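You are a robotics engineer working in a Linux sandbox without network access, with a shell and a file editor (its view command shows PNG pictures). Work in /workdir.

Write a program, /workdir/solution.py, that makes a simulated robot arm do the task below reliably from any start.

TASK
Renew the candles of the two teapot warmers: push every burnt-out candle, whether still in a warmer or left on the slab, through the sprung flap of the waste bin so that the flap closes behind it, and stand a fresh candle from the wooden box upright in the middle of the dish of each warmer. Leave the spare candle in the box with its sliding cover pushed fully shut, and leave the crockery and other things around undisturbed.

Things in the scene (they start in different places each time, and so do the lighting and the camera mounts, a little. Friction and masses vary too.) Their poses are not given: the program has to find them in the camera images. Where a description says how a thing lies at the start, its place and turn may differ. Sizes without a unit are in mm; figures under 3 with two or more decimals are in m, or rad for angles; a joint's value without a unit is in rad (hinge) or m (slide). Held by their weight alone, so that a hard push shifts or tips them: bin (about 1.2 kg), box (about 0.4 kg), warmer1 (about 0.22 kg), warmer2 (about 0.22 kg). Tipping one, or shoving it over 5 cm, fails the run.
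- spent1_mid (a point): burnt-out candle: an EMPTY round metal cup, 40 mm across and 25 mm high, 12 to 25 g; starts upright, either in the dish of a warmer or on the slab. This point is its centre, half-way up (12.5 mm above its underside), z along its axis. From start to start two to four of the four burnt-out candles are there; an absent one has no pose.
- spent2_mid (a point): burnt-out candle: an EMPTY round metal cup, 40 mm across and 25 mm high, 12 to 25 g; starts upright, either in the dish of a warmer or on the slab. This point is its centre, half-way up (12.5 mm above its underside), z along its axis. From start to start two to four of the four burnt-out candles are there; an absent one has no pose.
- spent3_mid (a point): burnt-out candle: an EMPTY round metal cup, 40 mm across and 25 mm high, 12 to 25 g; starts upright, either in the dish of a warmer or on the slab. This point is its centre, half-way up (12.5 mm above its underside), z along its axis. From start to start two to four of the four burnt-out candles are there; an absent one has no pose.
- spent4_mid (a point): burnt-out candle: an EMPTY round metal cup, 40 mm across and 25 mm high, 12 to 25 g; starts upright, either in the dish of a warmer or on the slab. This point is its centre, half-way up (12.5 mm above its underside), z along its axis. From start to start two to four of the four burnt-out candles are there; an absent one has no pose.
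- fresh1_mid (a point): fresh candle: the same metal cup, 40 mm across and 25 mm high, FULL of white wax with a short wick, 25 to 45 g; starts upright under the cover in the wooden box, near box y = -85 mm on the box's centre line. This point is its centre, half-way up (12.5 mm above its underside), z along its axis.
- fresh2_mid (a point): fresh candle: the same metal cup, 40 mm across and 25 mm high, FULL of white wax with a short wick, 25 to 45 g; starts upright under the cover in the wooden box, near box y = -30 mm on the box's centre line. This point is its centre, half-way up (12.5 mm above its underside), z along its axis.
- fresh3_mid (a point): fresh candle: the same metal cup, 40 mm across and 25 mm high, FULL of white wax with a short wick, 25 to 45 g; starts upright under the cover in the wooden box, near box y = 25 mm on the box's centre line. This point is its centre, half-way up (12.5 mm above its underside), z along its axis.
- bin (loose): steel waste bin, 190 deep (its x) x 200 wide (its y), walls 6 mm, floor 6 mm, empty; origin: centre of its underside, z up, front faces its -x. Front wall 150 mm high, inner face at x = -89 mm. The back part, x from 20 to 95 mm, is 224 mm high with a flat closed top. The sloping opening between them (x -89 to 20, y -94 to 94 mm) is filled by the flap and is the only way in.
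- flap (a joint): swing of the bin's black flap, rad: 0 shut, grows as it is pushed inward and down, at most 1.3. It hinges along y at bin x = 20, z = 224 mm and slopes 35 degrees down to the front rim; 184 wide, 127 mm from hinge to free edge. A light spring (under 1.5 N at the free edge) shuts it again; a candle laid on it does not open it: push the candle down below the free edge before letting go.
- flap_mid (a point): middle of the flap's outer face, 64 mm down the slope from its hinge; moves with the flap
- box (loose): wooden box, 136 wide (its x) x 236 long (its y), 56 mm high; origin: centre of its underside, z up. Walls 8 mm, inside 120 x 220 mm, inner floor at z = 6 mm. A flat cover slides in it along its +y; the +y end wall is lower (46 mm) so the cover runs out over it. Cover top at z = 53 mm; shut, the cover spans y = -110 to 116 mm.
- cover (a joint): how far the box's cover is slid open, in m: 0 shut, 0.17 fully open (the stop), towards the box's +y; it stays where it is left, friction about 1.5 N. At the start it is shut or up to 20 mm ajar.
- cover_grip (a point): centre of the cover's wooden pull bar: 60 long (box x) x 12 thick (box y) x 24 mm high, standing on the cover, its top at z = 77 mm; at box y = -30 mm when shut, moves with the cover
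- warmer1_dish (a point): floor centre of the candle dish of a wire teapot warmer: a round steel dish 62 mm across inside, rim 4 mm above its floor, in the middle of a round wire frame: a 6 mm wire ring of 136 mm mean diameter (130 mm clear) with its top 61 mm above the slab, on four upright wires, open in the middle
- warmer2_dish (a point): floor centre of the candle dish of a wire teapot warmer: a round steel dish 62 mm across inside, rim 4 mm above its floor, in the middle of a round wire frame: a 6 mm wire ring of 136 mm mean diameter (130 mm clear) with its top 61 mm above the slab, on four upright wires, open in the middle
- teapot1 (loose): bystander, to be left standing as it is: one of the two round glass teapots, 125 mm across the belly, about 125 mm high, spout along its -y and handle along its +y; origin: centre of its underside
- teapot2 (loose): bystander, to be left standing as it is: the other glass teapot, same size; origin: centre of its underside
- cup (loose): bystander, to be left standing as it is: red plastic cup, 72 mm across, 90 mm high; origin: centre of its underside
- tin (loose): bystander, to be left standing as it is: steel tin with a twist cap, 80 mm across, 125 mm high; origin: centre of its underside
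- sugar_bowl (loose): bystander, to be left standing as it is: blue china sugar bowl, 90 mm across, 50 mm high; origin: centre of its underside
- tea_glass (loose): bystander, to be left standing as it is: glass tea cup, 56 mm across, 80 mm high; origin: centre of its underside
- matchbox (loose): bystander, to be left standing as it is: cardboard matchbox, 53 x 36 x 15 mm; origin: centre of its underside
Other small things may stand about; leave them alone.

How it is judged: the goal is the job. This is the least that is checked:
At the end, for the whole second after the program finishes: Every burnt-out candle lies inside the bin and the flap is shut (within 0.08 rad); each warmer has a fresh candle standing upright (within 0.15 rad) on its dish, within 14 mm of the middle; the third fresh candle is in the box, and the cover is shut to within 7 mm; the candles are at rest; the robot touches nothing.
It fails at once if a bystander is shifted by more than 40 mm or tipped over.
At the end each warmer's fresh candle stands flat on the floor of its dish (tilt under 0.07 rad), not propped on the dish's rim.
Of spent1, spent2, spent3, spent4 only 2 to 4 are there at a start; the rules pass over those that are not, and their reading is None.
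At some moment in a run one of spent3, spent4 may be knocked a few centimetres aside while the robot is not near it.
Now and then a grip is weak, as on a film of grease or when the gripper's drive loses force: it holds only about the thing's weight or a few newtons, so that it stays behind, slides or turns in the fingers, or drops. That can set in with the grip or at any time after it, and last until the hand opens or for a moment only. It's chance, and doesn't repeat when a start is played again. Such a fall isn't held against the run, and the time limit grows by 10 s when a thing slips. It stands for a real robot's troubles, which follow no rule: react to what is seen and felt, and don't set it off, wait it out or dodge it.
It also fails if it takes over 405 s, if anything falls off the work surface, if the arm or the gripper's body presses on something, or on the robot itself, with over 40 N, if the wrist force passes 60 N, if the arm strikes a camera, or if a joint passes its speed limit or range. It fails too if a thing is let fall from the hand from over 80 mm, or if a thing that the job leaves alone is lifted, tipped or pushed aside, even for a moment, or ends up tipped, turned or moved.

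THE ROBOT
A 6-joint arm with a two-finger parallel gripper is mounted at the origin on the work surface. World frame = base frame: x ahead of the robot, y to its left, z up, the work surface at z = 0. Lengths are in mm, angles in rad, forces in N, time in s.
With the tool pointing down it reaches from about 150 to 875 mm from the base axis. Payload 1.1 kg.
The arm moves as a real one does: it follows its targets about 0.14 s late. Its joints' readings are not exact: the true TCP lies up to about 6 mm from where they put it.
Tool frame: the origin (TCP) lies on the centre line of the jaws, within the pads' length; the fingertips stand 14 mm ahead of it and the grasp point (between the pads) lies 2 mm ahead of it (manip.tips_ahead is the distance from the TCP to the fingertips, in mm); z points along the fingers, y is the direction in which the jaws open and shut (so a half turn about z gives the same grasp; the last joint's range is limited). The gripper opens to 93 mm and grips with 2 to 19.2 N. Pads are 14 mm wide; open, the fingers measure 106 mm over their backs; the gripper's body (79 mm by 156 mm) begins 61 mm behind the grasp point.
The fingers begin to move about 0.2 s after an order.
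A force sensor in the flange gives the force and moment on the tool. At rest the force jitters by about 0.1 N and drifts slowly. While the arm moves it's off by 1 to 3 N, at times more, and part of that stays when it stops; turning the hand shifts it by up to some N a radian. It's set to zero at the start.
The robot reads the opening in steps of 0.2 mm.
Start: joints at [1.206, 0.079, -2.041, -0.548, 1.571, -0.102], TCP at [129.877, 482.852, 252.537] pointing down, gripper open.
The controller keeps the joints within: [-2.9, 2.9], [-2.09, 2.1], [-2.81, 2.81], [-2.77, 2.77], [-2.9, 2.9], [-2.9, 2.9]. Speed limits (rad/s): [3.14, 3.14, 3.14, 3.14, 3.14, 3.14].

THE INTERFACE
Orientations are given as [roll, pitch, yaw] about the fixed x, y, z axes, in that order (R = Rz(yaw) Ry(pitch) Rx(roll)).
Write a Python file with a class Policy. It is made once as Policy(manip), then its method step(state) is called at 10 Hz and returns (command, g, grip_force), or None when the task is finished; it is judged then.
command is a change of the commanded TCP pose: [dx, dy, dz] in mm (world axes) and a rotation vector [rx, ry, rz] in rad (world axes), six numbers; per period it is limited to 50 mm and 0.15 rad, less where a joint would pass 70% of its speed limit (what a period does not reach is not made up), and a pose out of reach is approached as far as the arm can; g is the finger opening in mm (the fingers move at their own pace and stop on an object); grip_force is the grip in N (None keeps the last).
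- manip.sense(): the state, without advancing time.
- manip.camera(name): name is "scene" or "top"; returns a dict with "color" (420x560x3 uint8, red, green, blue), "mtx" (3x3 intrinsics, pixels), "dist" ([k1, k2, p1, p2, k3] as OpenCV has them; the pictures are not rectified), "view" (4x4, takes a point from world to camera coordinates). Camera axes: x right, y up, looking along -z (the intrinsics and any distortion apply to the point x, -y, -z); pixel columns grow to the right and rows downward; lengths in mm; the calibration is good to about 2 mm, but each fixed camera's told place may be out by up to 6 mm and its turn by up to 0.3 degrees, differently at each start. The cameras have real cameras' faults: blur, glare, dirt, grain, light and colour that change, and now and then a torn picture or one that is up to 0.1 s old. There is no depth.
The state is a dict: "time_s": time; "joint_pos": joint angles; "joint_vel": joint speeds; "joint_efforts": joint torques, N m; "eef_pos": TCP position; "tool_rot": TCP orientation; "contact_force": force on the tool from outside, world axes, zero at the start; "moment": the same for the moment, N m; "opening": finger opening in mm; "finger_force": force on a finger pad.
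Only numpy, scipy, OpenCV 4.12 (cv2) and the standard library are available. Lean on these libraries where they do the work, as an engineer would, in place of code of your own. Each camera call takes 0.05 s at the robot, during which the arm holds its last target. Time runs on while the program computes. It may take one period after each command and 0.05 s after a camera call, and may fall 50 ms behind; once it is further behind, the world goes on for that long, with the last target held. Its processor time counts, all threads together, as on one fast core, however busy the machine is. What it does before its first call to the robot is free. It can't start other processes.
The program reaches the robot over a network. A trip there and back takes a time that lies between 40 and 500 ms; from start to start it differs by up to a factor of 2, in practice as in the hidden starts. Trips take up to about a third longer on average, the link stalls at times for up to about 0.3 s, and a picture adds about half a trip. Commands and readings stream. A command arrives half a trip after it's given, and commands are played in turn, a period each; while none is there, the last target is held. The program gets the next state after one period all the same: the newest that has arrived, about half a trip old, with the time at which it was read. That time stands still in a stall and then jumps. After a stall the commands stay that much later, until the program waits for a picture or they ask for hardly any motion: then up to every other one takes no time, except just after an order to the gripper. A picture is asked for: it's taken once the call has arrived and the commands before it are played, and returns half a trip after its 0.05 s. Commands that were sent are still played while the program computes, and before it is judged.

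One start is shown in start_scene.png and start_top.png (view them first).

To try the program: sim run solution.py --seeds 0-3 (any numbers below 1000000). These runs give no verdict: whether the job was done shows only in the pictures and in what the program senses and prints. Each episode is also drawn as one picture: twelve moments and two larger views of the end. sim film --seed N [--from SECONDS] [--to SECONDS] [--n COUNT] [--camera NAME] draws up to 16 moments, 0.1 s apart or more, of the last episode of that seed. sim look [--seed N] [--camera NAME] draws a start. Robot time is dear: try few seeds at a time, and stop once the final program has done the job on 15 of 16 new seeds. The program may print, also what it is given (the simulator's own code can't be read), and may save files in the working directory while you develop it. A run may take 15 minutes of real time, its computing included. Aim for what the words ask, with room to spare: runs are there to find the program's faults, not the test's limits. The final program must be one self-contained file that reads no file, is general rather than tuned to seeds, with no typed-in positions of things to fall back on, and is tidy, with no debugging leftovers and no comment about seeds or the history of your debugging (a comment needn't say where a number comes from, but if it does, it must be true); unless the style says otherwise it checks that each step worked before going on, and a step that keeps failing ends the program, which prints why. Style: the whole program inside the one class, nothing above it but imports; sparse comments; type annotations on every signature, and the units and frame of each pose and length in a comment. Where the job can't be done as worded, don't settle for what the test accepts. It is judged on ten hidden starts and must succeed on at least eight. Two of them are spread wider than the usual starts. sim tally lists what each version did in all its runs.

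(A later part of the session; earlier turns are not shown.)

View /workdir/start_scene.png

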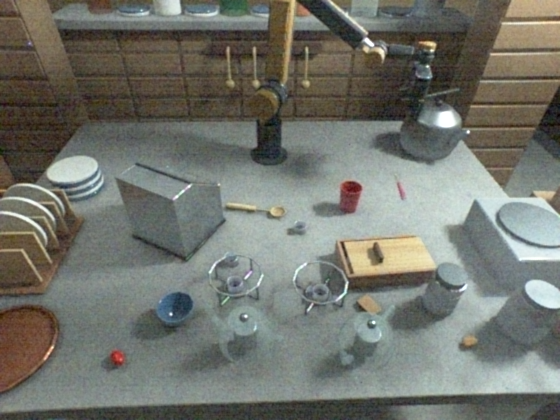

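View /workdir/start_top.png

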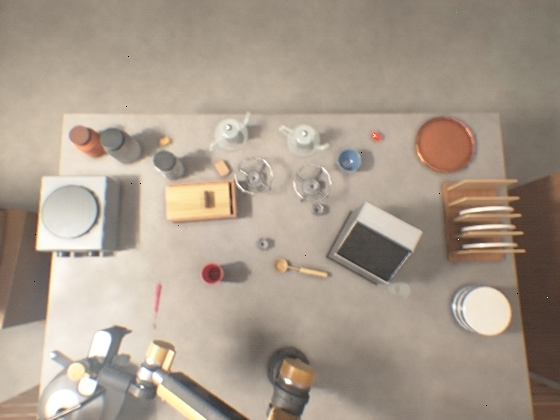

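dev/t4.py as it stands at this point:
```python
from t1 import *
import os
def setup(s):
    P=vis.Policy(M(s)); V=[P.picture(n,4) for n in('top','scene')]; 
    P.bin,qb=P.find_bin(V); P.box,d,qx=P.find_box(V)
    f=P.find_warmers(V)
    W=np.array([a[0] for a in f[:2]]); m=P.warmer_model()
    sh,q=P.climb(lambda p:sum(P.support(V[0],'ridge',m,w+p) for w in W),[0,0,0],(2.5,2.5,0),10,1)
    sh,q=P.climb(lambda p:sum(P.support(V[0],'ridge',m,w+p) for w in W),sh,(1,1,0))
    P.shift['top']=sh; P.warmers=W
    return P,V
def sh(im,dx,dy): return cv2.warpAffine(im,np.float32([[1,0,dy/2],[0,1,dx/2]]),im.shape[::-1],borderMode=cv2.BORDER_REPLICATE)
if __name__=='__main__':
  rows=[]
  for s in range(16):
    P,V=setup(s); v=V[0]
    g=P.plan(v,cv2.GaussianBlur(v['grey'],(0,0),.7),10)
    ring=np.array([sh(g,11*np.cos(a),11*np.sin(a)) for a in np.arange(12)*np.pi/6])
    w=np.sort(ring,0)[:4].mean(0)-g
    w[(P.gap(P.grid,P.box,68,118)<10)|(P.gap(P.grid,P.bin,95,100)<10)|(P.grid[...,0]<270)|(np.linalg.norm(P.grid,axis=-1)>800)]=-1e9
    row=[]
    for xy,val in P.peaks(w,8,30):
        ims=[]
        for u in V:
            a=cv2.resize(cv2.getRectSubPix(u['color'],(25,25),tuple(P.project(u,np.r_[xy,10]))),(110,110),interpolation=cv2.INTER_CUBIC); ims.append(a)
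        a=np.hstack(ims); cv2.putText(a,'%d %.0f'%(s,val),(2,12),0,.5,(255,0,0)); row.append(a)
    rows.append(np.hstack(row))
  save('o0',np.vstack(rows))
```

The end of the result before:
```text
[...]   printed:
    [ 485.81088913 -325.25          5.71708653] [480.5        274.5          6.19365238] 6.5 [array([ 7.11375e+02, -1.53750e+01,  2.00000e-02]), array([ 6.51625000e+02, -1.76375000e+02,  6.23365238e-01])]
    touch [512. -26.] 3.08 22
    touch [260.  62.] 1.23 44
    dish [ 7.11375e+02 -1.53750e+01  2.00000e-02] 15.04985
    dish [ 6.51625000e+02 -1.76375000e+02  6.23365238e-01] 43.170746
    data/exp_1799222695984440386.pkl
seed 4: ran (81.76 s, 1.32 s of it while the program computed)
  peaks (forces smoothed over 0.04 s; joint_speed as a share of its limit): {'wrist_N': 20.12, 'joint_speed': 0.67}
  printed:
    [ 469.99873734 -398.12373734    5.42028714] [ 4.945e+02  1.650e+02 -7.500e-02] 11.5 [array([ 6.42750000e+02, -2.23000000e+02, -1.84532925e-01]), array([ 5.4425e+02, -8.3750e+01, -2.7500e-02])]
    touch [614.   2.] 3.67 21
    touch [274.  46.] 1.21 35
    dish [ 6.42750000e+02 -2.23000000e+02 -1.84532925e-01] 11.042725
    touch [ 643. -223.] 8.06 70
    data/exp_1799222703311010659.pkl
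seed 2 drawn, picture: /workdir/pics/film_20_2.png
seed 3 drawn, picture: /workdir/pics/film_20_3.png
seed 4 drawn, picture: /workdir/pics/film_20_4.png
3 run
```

```bash
cd /workdir/dev; cat > t7.py <<'E'
from t4 import *
import re
class R:
    def __init__(s,d): s.d=d; s.i=0
    def camera(s,n): s.i+=1; return s.d[n][s.i%len(s.d[n])]
def view(P,d,n): P.manip=R(d); return P.picture(n,len(d[n]))
ims=[];ims2=[]
for f in re.findall(r'data/exp\S+',open('../exp1.log').read()):
    rec=pickle.load(open('../'+f,'rb')); P=vis.Policy(None); bg=view(P,rec[0][2],'scene')
    for tag,st,d in rec:
        if tag=='sight':
            v=view(P,d,'scene'); tip=st['eef_pos']-[0,0,14+.0072*np.hypot(*st['eef_pos'][:2])-.7]
            dark=1-np.clip(v['grey']/bg['grey']/np.median(v['grey']/bg['grey']),0,1)
            h=st['opening']/2+3.3
            pts=lambda zs,x=6:np.array([(x,y,z) for y in(-h,h) for z in zs])
            A,B,C=pts(np.arange(1,9,2.)),pts(-np.arange(1,9,2.)),pts(np.arange(8,44,3.),0)
            def sc(p):
                F=lambda m:P.sample(v,dark,P.place(p,m)+tip).mean(1)
                return F(A)-F(B)+F(C)
            b,q=P.climb(sc,[0,0,0],(2,2,0),12,1); b,q=P.climb(sc,b,(1,1,0))
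            print(tip,b,'%.2f'%q,st['opening'])
            uv=P.project(v,tip+[0,0,25]); a=cv2.resize(cv2.getRectSubPix(v['color'],(61,61),tuple(uv)),(244,244),interpolation=cv2.INTER_CUBIC)
            for q in P.project(v,P.place(b,pts([0,40]))+tip): cv2.circle(a,tuple(np.round((q-uv+30.5)*4-.5).astype(int)),1,(255,0,0),-1)
            ims.append(a)
        if tag=='open':
            V=[view(P,rec[0][2],n) for n in('top','scene')]; box=P.find_box(V)[0]
            for n in('top','scene'):
                v=view(P,d,n); ims2.append(cv2.resize(cv2.getRectSubPix(v['color'],(142,80),tuple(P.project(v,P.place(box,[(0,60,40)])[0]))),(854,480),interpolation=cv2.INTER_CUBIC))
    print()
save('o0',grid(ims,7)); save('o1',grid(ims2,2))
E
python3 t7.py
```

View /workdir/pics/o0.png

View /workdir/pics/o1.png

```text
[499.3  -0.1 111.1] [ -3.4 -16.4   0. ] 0.53 49.59
[268.9  40.7 114.6] [0.8 4.2 0. ] 0.76 92.91000000000001
[583.5  89.1 135. ] [-2.4  4.6  0. ] 1.08 92.91000000000001
[ 613.3 -149.5  133.1] [-1.8  6.5  0. ] 1.15 92.91000000000001
[478.3 283.5 133.7] [-4.   2.4  0. ] 1.25 92.91000000000001
[ 420.1 -100.1  134.9] [0.3 6.4 0. ] 1.06 92.91000000000001
[ 489.8 -302.4  263. ] [3.1 8.  0. ] 1.12 92.91000000000001

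[511.4 -26.1 110.9] [ -2.4 -25.3   0. ] 0.60 39.900000000000006
[264.7  63.1 114.4] [ 1.  -1.1  0. ] 0.82 92.91000000000001
[711.9 -15.6 133.9] [-1.8  2.1  0. ] 1.21 92.91000000000001
[ 651.6 -175.8  133.5] [-1.   2.2  0. ] 1.04 92.91000000000001
[480.6 274.1 133.4] [-1.4 -2.8  0. ] 0.97 92.91000000000001
[ 419.8 -100.1  134.8] [0.5 2.1 0. ] 1.05 92.91000000000001
[ 401.  -271.   263.6] [3.2 2.4 0. ] 1.06 92.91000000000001

[613.6   1.8 110.2] [20.4 11.9  0. ] 0.19 27.93
[274.1  46.1 113.1] [-15.  16.   0.] 0.48 61.940000000000005
[ 643.6 -223.5  135. ] [-9.   0.9  0. ] 1.10 92.91000000000001
[544.2 -83.7 133.9] [-11.2   1.2   0. ] 1.12 92.91000000000001
[494.7 165.3 134.1] [-11.5   0.8   0. ] 0.75 92.91000000000001
[419.7 -99.9 134.6] [-11.5   0.8   0. ] 1.04 92.91000000000001
[ 404.8 -321.5  263.4] [-11.   -1.5   0. ] 1.12 92.91000000000001
```

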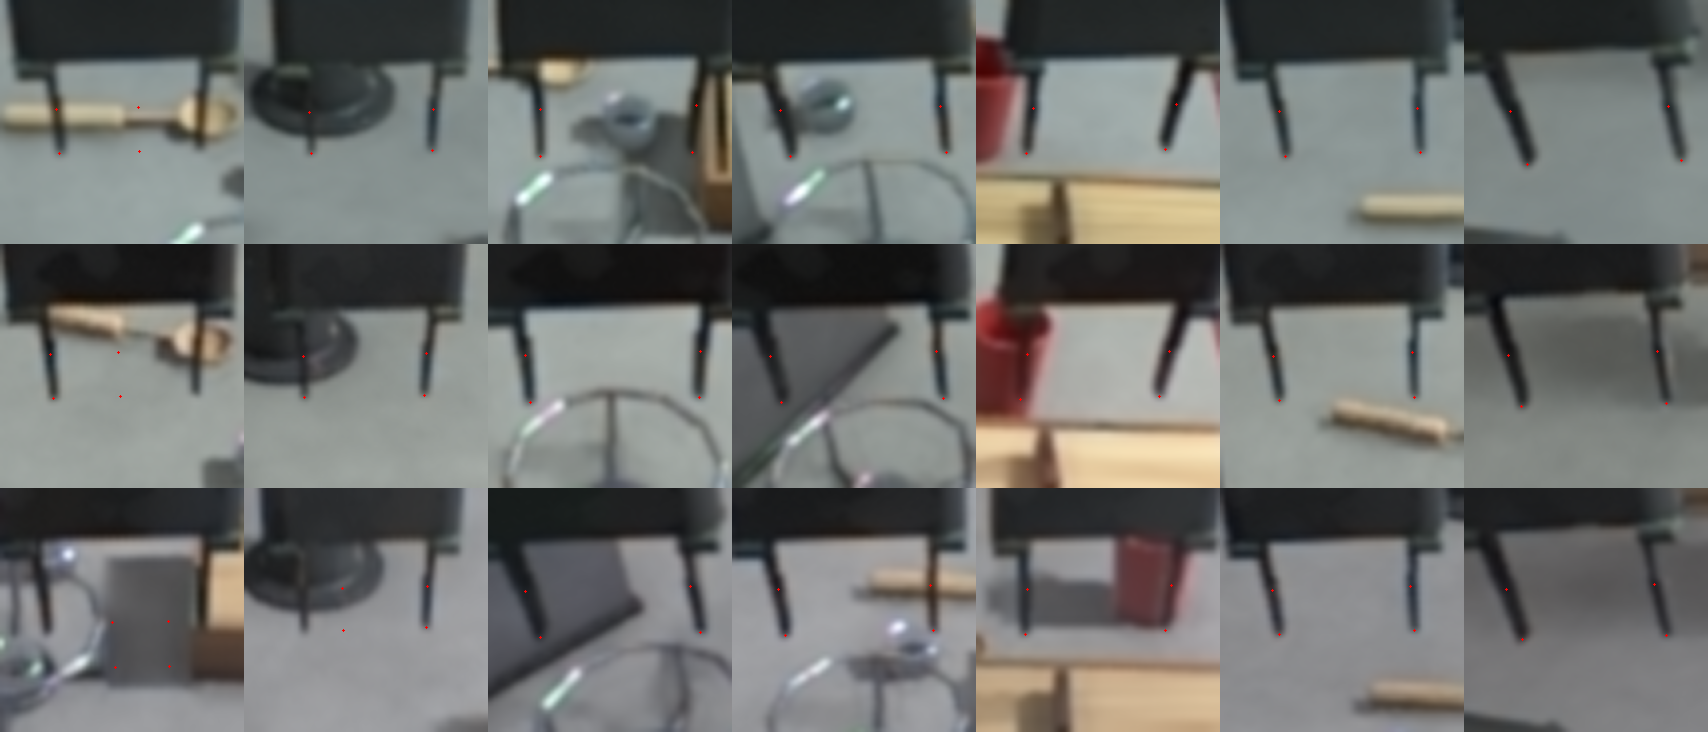

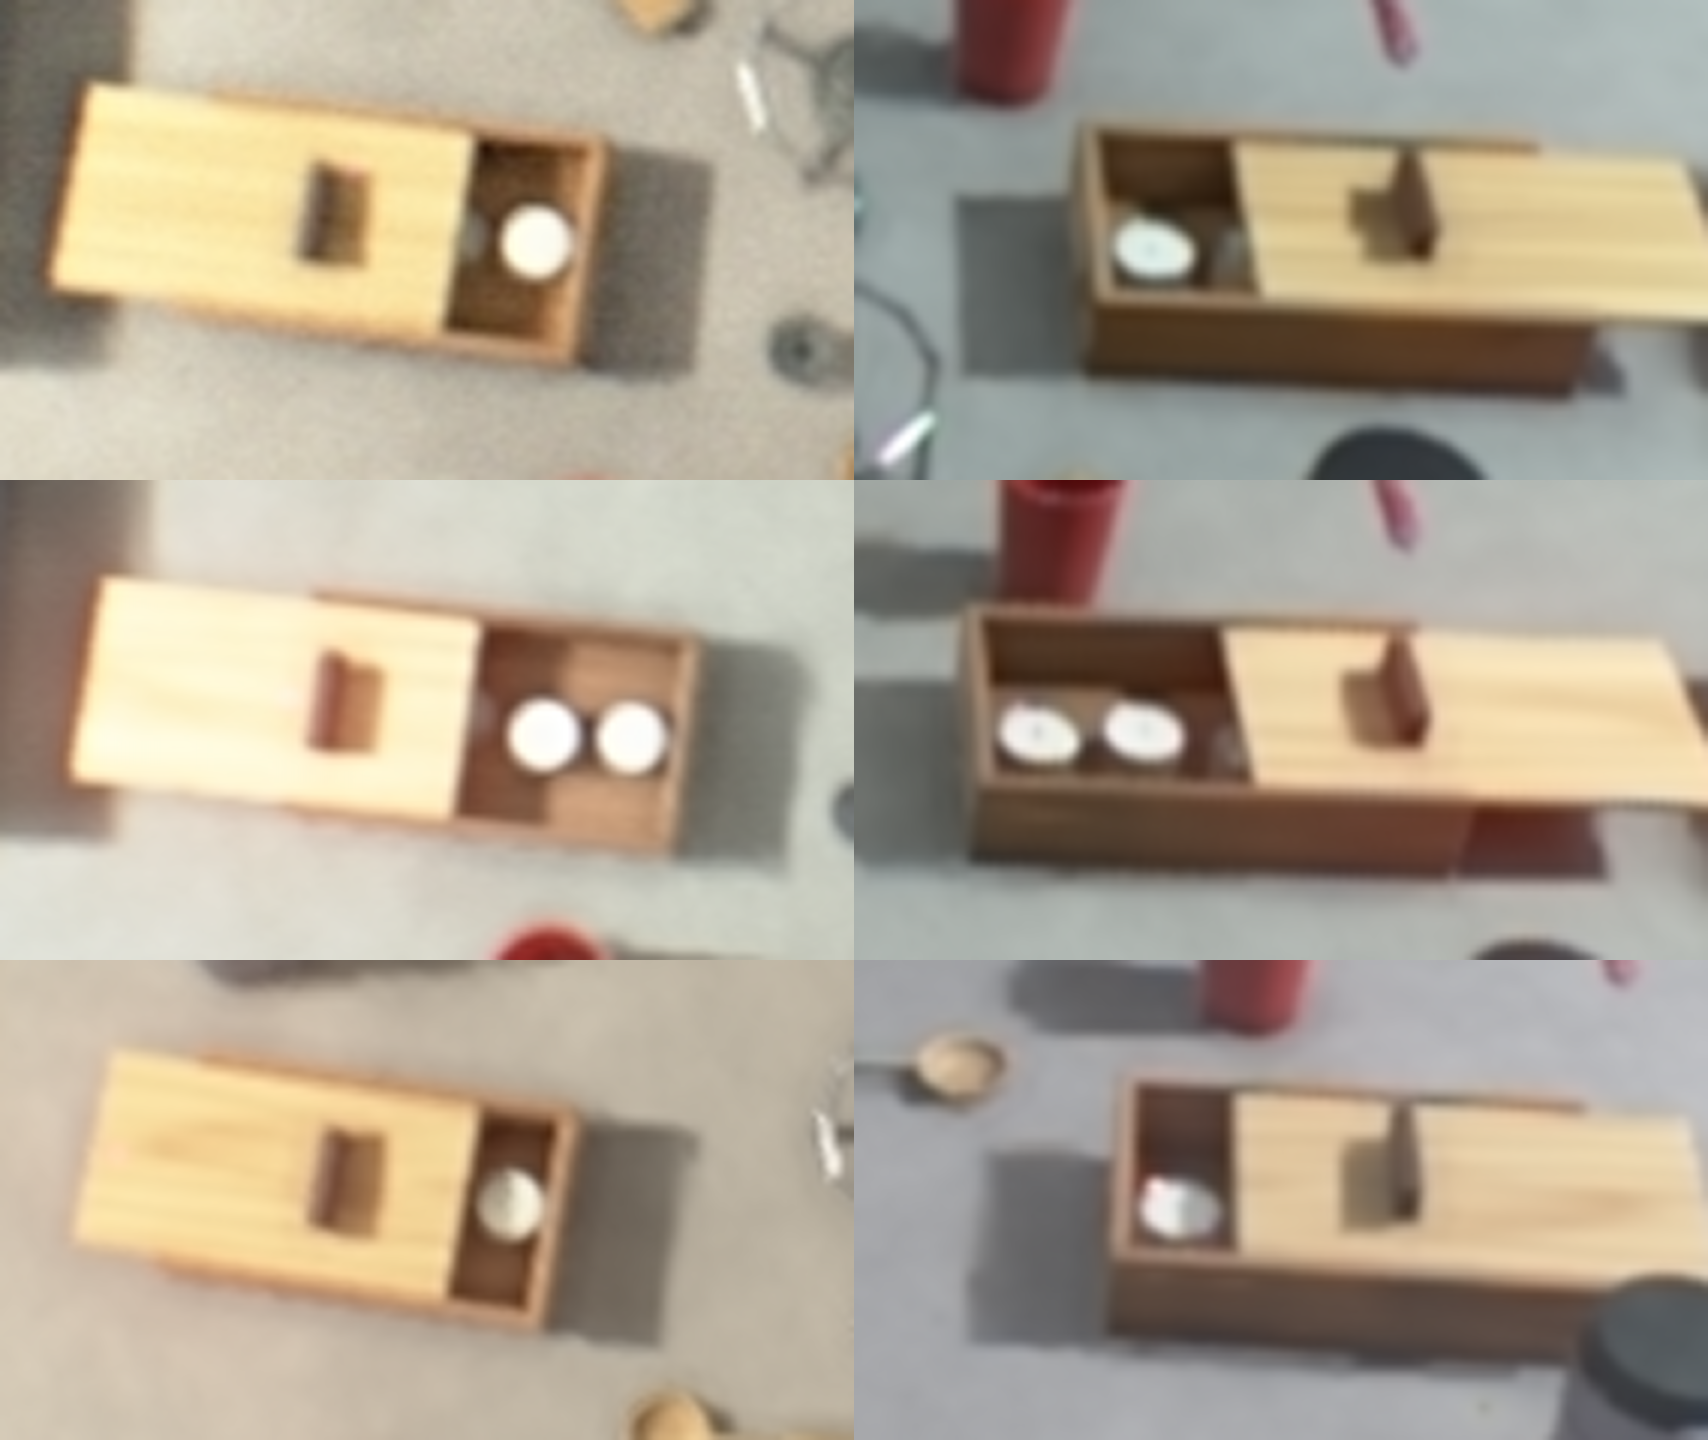

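```bash
cd /workdir; python3 - <<'E'
import pickle,re
for f in re.findall(r'data/exp\S+',open('exp1.log').read()):
    print([(t,round(s['time_s'],1)) for t,s,d in pickle.load(open(f,'rb'))])
E
sim film --seed 4 --from 58 --to 65 --n 16 --camera scene
```

```text
[('bg', 2.7), ('touch', 13.4), ('sight', 14.6), ('touch', 24.4), ('sight', 28.0), ('sight', 32.5), ('sight', 36.2), ('sight', 41.3), ('sight', 46.0), ('sight', 49.0), ('open', 60.3), ('touch', 73.7)]
[('bg', 2.7), ('touch', 15.4), ('sight', 16.8), ('touch', 27.1), ('sight', 30.7), ('sight', 35.9), ('sight', 39.5), ('sight', 44.7), ('sight', 49.5), ('sight', 52.6), ('open', 63.9)]
[('bg', 2.6), ('touch', 16.9), ('sight', 18.2), ('touch', 28.2), ('sight', 29.6), ('sight', 35.2), ('sight', 39.2), ('sight', 43.6), ('sight', 48.2), ('sight', 51.8), ('open', 63.1), ('touch', 78.8)]
picture: /workdir/pics/part_0_4.png
```

```bash
cd /workdir; sim film --seed 4 --from 55.2 --to 59.7 --n 16 --camera scene
```

```text
picture: /workdir/pics/part_1_4.png
```

View /workdir/pics/part_1_4.png

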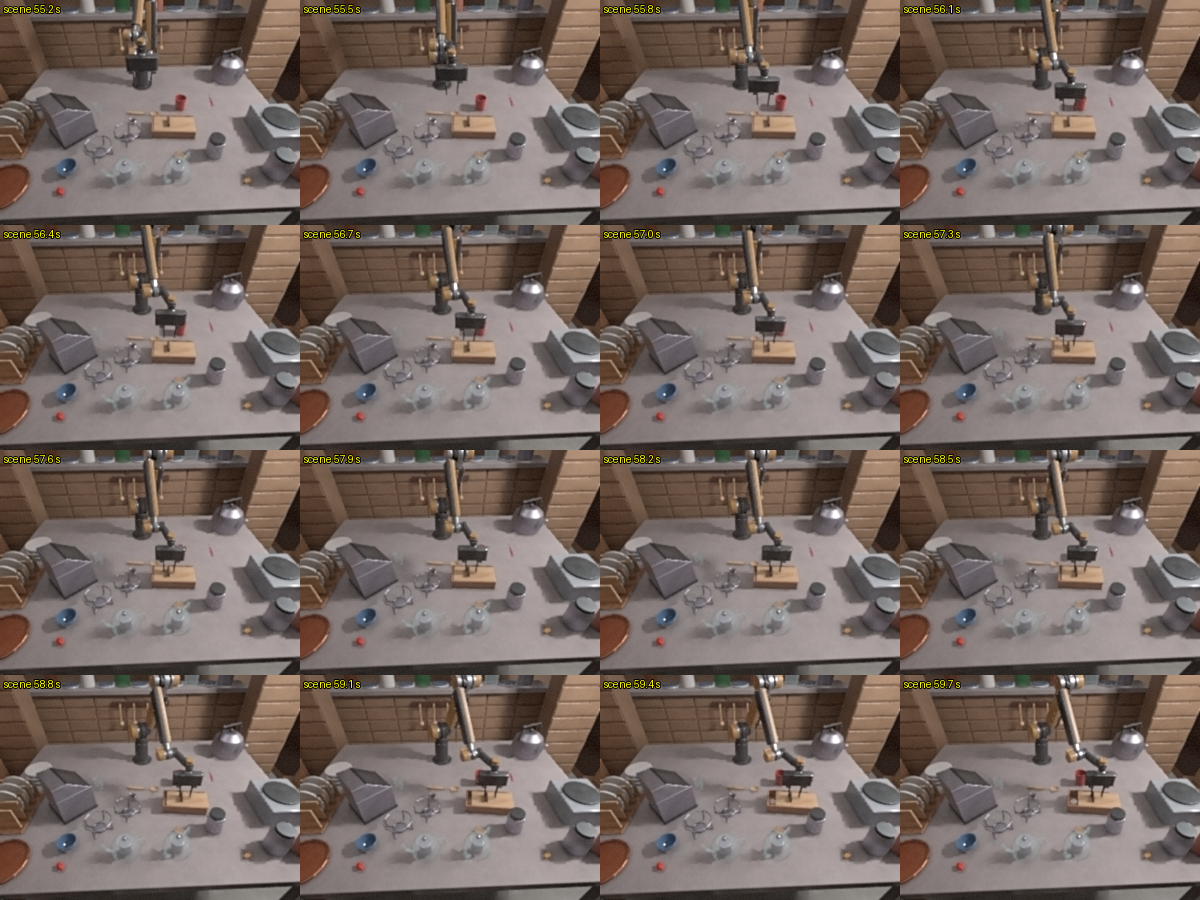

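```bash
cd /workdir/dev; cat > exp2.py <<'E'
import sys; sys.path.insert(0,'/workdir/dev')
import numpy as np, exp1
class Policy(exp1.Policy):
    def run(s):
        V=[s.picture(n,2) for n in('top','scene')]
        s.box,d,_=s.find_box(V); print(s.box,d); s.bias[2]=3
        y=s.box[2]; y=(y+np.pi)%(2*np.pi)-np.pi
        P=lambda a,z:s.place(s.box,[(0,a,z)])[0]
        s.g=30; u=P(1,0)-P(0,0)
        yield from s.move(P(-30+d,150),y); yield from s.move(P(-30+d,74),y,100); yield from s.settle()
        f0=s.state['contact_force']
        for v,L in((15,40),(30,45),(50,55),(-15,50),(-30,40),(-50,30)):
            F=[]
            for i in range(int(L/abs(v)*10)):
                s.pos+=u*v/10; yield np.r_[u*v/10,0,0,0]; F.append((s.state['contact_force']-f0)@u)
            for i in range(6): yield np.zeros(6); F.append((s.state['contact_force']-f0)@u)
            V=[s.picture('scene',1)]
            b=s.fit_solid(V,'tint',s.box_model(),s.box,(3,3,.02),6,4)[0]
            print(v,(b-s.box).round(2),np.round(F,1)[::2].tolist())
E
cd ..; sim run dev/exp2.py --seeds 4;  sim run dev/exp2.py --seeds 2
```

```text
seed 4: ran (27.19 s, 2.0 s of it while the program computed)
  peaks (forces smoothed over 0.04 s; joint_speed as a share of its limit): {'wrist_N': 2.37, 'joint_speed': 0.2}
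  printed:
    [494.5        165.5          6.20865238] 11.0
    15 [ 0.   33.75 -0.04] [-0.2, -0.1, 0.2, -0.2, -0.3, -0.4, -1.1, -1.1, -1.9, -1.7, -2.0, -1.0, -1.6, -2.1, -1.9, -1.3]
    30 [-0.75 33.75 -0.05] [-1.2, -1.2, -0.8, -1.2, -1.3, -1.8, -1.0, -0.9, -0.8, -1.8, -1.7]
    50 [-1.88 33.75 -0.04] [-1.8, -1.6, -1.3, -2.3, -1.2, -2.1, -2.5, -1.9, -1.4]
    -15 [7.500e-01 3.375e+01 1.000e-02] [-1.7, -1.7, -1.3, 0.1, 0.6, 1.3, 1.4, 1.0, 2.1, 1.2, 1.4, 1.4, 1.8, 1.4, 2.0, 1.8, 2.5, 2.0, 2.3, 2.0]
    -30 [-1.880e+00  2.625e+01  1.000e-02] [2.1, 1.7, 2.6, 2.3, 1.6, 2.1, 2.5, 2.0, 1.3, 1.7]
    -50 [-0.75 -5.25  0.05] [1.7, 1.8, 1.9, 1.9, 2.3, 1.6]
    data/exp_1799222775538296784.pkl
seed 4 drawn, picture: /workdir/pics/film_21_4.png
1 run
seed 2: ran (24.67 s, 2.23 s of it while the program computed)
  peaks (forces smoothed over 0.04 s; joint_speed as a share of its limit): {'wrist_N': 2.42, 'joint_speed': 0.19}
  printed:
    [478.5        283.5          6.18365238] 18.0
    15 [-2.620e+00  3.375e+01  2.000e-02] [-0.1, -0.5, 0.1, -1.3, -1.8, -2.0, -1.8, -1.5, -1.4, -0.8, -1.4, -1.0, -1.9, -1.8, -1.3, -1.5]
    30 [-1.500e+00  3.262e+01  3.000e-02] [-1.8, -1.7, -1.6, -1.7, -1.9, -1.9, -2.3, -2.6, -2.8, -1.9, -1.7]
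    50 [-1.5e+00  3.3e+01  2.0e-02] [-1.7, -1.8, -2.7, -2.2, -2.8, -2.4, -2.4, -1.9, -1.7]
    -15 [-1.12 33.75  0.04] [-1.7, -1.3, -0.0, 1.1, 0.8, 0.8, 0.9, 1.3, 2.1, 1.4, 1.6, 1.4, 1.0, 1.4, 1.6, 1.2, 1.5, 1.6, 1.5, 1.9]
    -30 [-4.12 12.38  0.02] [2.1, 1.9, 2.2, 1.5, 1.2, 1.7, 1.8, 1.7, 1.8, 1.5]
    -50 [ -8.25 -16.5   -0.02] [1.7, 2.0, 0.9, 1.9, 0.8, 0.6]
    data/exp_1799222792029403321.pkl
seed 2 drawn, picture: /workdir/pics/film_22_2.png
1 run
```

View /workdir/pics/film_21_4.png

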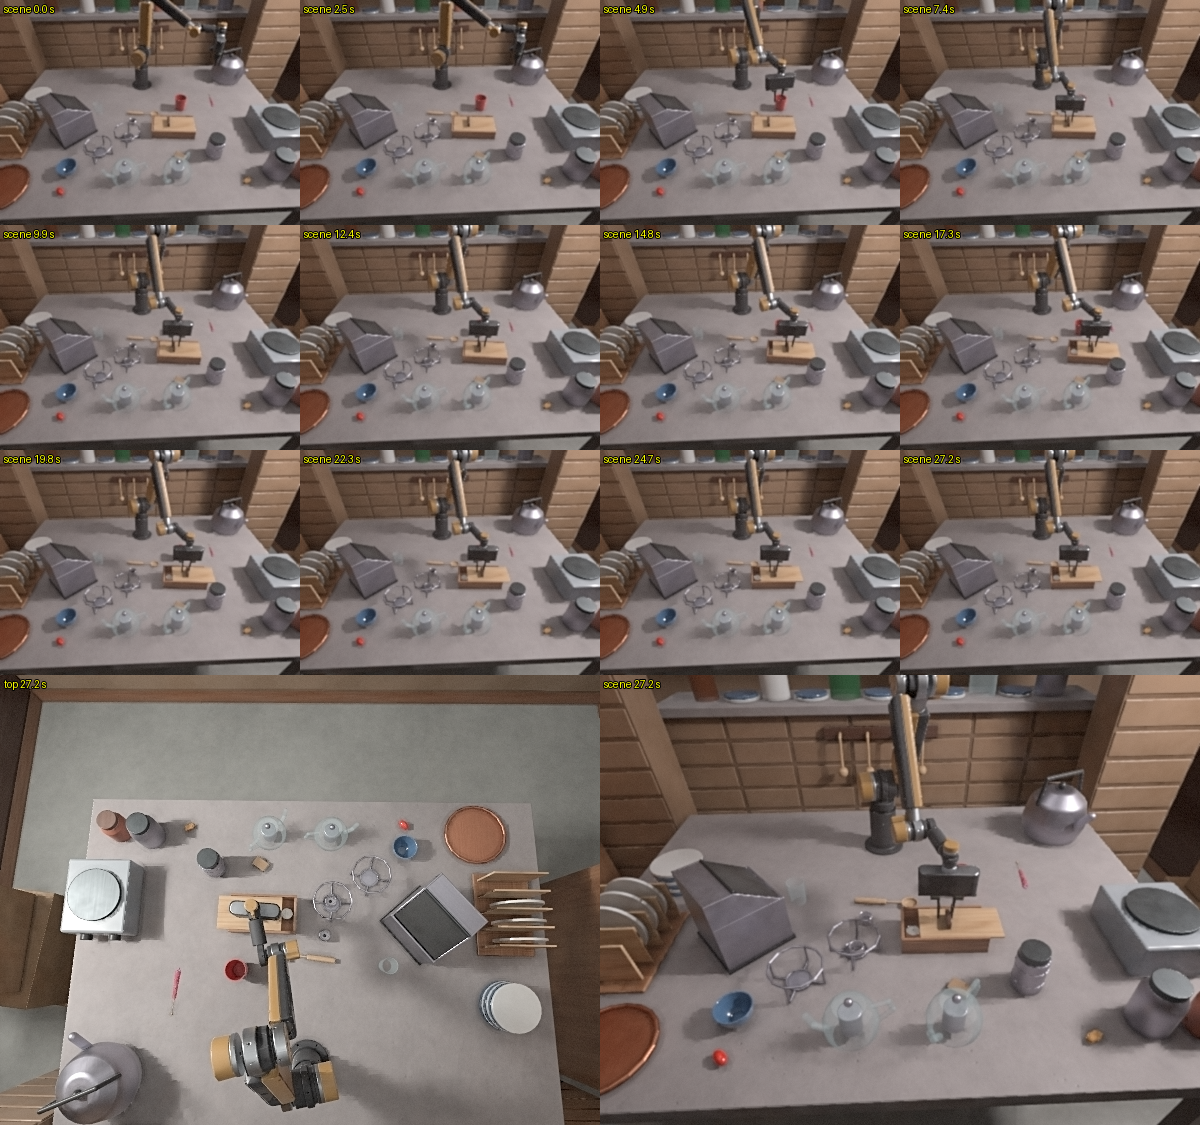

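```bash
cd /workdir/dev; cat > exp2.py <<'E'
import sys; sys.path.insert(0,'/workdir/dev')
import numpy as np, exp1
class Policy(exp1.Policy):
    def run(s):
        V=[s.picture(n,2) for n in('top','scene')]
        s.box,d,_=s.find_box(V); print(s.box,d); s.bias[2]=3
        y=s.box[2]; y=(y+np.pi)%(2*np.pi)-np.pi
        P=lambda a,z:s.place(s.box,[(0,a,z)])[0]
        s.g=0; u=P(1,0)-P(0,0)
        yield from s.move(P(-65+d,150),y); yield from s.move(P(-65+d,71),y,100); yield from s.settle()
        f0=s.state['contact_force']
        while (s.state['contact_force']-f0)[2]<3:
            s.pos[2]-=.2; yield np.r_[0,0,-.2,0,0,0]
        print(s.state['eef_pos'])
        for v,L in((0,0),(25,60),(40,60),(-40,60),(-25,50),(-5,30)):
            F=[]
            for i in range(int(L/abs(v)*10) if v else 10):
                f=s.state['contact_force']-f0; dp=u*v/10+[0,0,np.clip((f[2]-12)*.008,-.1,.1)]
                s.pos+=dp; yield np.r_[dp,0,0,0]; F.append((f@u,f[2]))
            for i in range(4): yield np.zeros(6)
            V=[s.picture('scene',1)]
            b=s.fit_solid(V,'tint',s.box_model(),s.box,(3,3,.02),6,4)[0]
            print(v,(b-s.box).round(2),s.find_cover(V,b)[0],'\n   ',np.round(F,1)[::2,0].tolist(),'\n   ',np.round(F)[::2,1].tolist())
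E
cd ..; sim run dev/exp2.py --seeds 4; cd dev; cat > t8.py <<'E'
from t7 import *
log,pics=pickle.load(open('../data/probe.pkl','rb'))
P=vis.Policy(None); ims=[]
a=np.arange(25)*2*np.pi/24
for tag,st,d in pics[1:]:
    for n in('top','scene'):
        v=view(P,d,n); uv=P.project(v,st['eef_pos']+[0,0,270]); im=cv2.resize(cv2.getRectSubPix(v['color'],(71,71),tuple(uv)),(355,355),interpolation=cv2.INTER_CUBIC)
        for z in(200,250,300):
          if n=='scene' or z==300:
            for q in P.project(v,P.raised(20*np.c_[np.cos(a),np.sin(a)],z)+st['eef_pos']): cv2.circle(im,tuple(np.round((q-uv+35.5)*5-.5).astype(int)),1,(0,255,0),-1)
        ims.append(im)
save('o0',grid(ims,4))
E
python3 t8.py >/dev/null
```

View /workdir/pics/o0.png

```text
seed 4: ran (33.15 s, 2.04 s of it while the program computed)
  peaks (forces smoothed over 0.04 s; joint_speed as a share of its limit): {'wrist_N': 15.16, 'joint_speed': 0.21}
  printed:
    [494.5        165.5          6.20865238] 11.0
    [490.83294629 112.2197331   70.23779604]
    0 [-1.88  7.12 -0.  ] 5.0 
        [-0.8, -0.5, -0.9, -0.9, -1.1] 
        [4.0, 7.0, 9.0, 9.0, 10.0]
    25 [-0.75  5.25  0.02] 65.5 
        [-0.7, -0.8, -0.8, -1.9, -1.5, -1.1, -0.9, -1.3, -1.6, -1.4, -1.7, -1.6] 
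        [10.0, 11.0, 11.0, 11.0, 11.0, 11.0, 11.0, 11.0, 10.0, 11.0, 11.0, 11.0]
    40 [0.75 4.5  0.02] 126.5 
        [-1.7, -2.3, -2.3, -2.1, -2.4, -1.8, -1.7, -2.2] 
        [11.0, 11.0, 11.0, 12.0, 11.0, 12.0, 12.0, 11.0]
    -40 [-0.38  5.25  0.01] 69.0 
        [-1.8, -1.9, -1.9, 2.3, 2.4, 3.2, 2.6, 2.7] 
        [11.0, 11.0, 11.0, 13.0, 14.0, 13.0, 14.0, 13.0]
    -25 [-0.75 12.75  0.  ] 10.5 
        [2.5, 2.3, 2.6, 2.5, 2.6, 3.2, 3.3, 2.7, 1.7, 2.5] 
        [14.0, 14.0, 14.0, 14.0, 14.0, 13.0, 13.0, 13.0, 13.0, 14.0]
    -5 [-2.25 -8.62  0.01] 2.5 
        [1.8, 2.2, 2.2, 2.1, 2.6, 2.1, 2.6, 2.5, 3.2, 2.8, 2.8, 2.9, 3.4, 3.2, 3.1, 2.9, 2.8, 2.4, 2.2, 3.8, 3.9, 3.7, 4.0, 4.7, 4.8, 5.0, 4.5, 4.1, 4.7, 5.2] 
        [12.0, 13.0, 13.0, 13.0, 13.0, 13.0, 12.0, 13.0, 12.0, 12.0, 12.0, 12.0, 12.0, 13.0, 13.0, 13.0, 13.0, 13.0, 12.0, 9.0, 8.0, 8.0, 8.0, 8.0, 8.0, 8.0, 8.0, 8.0, 8.0, 9.0]
    data/exp_1799222881369065356.pkl
seed 4 drawn, picture: /workdir/pics/film_23_4.png
1 run
```

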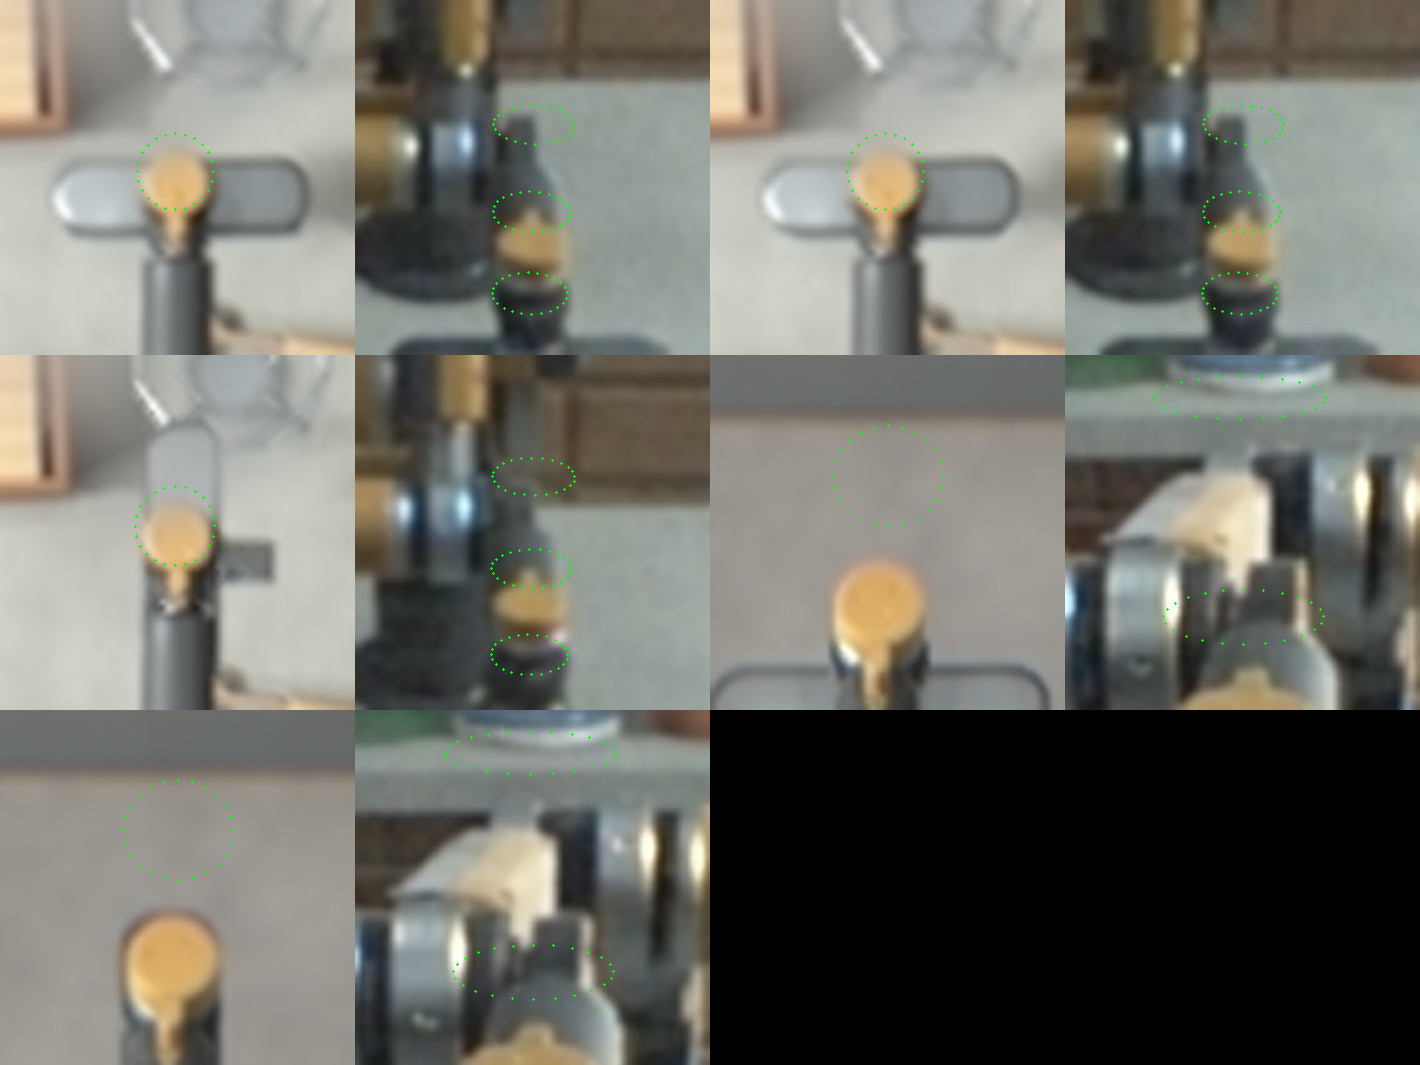

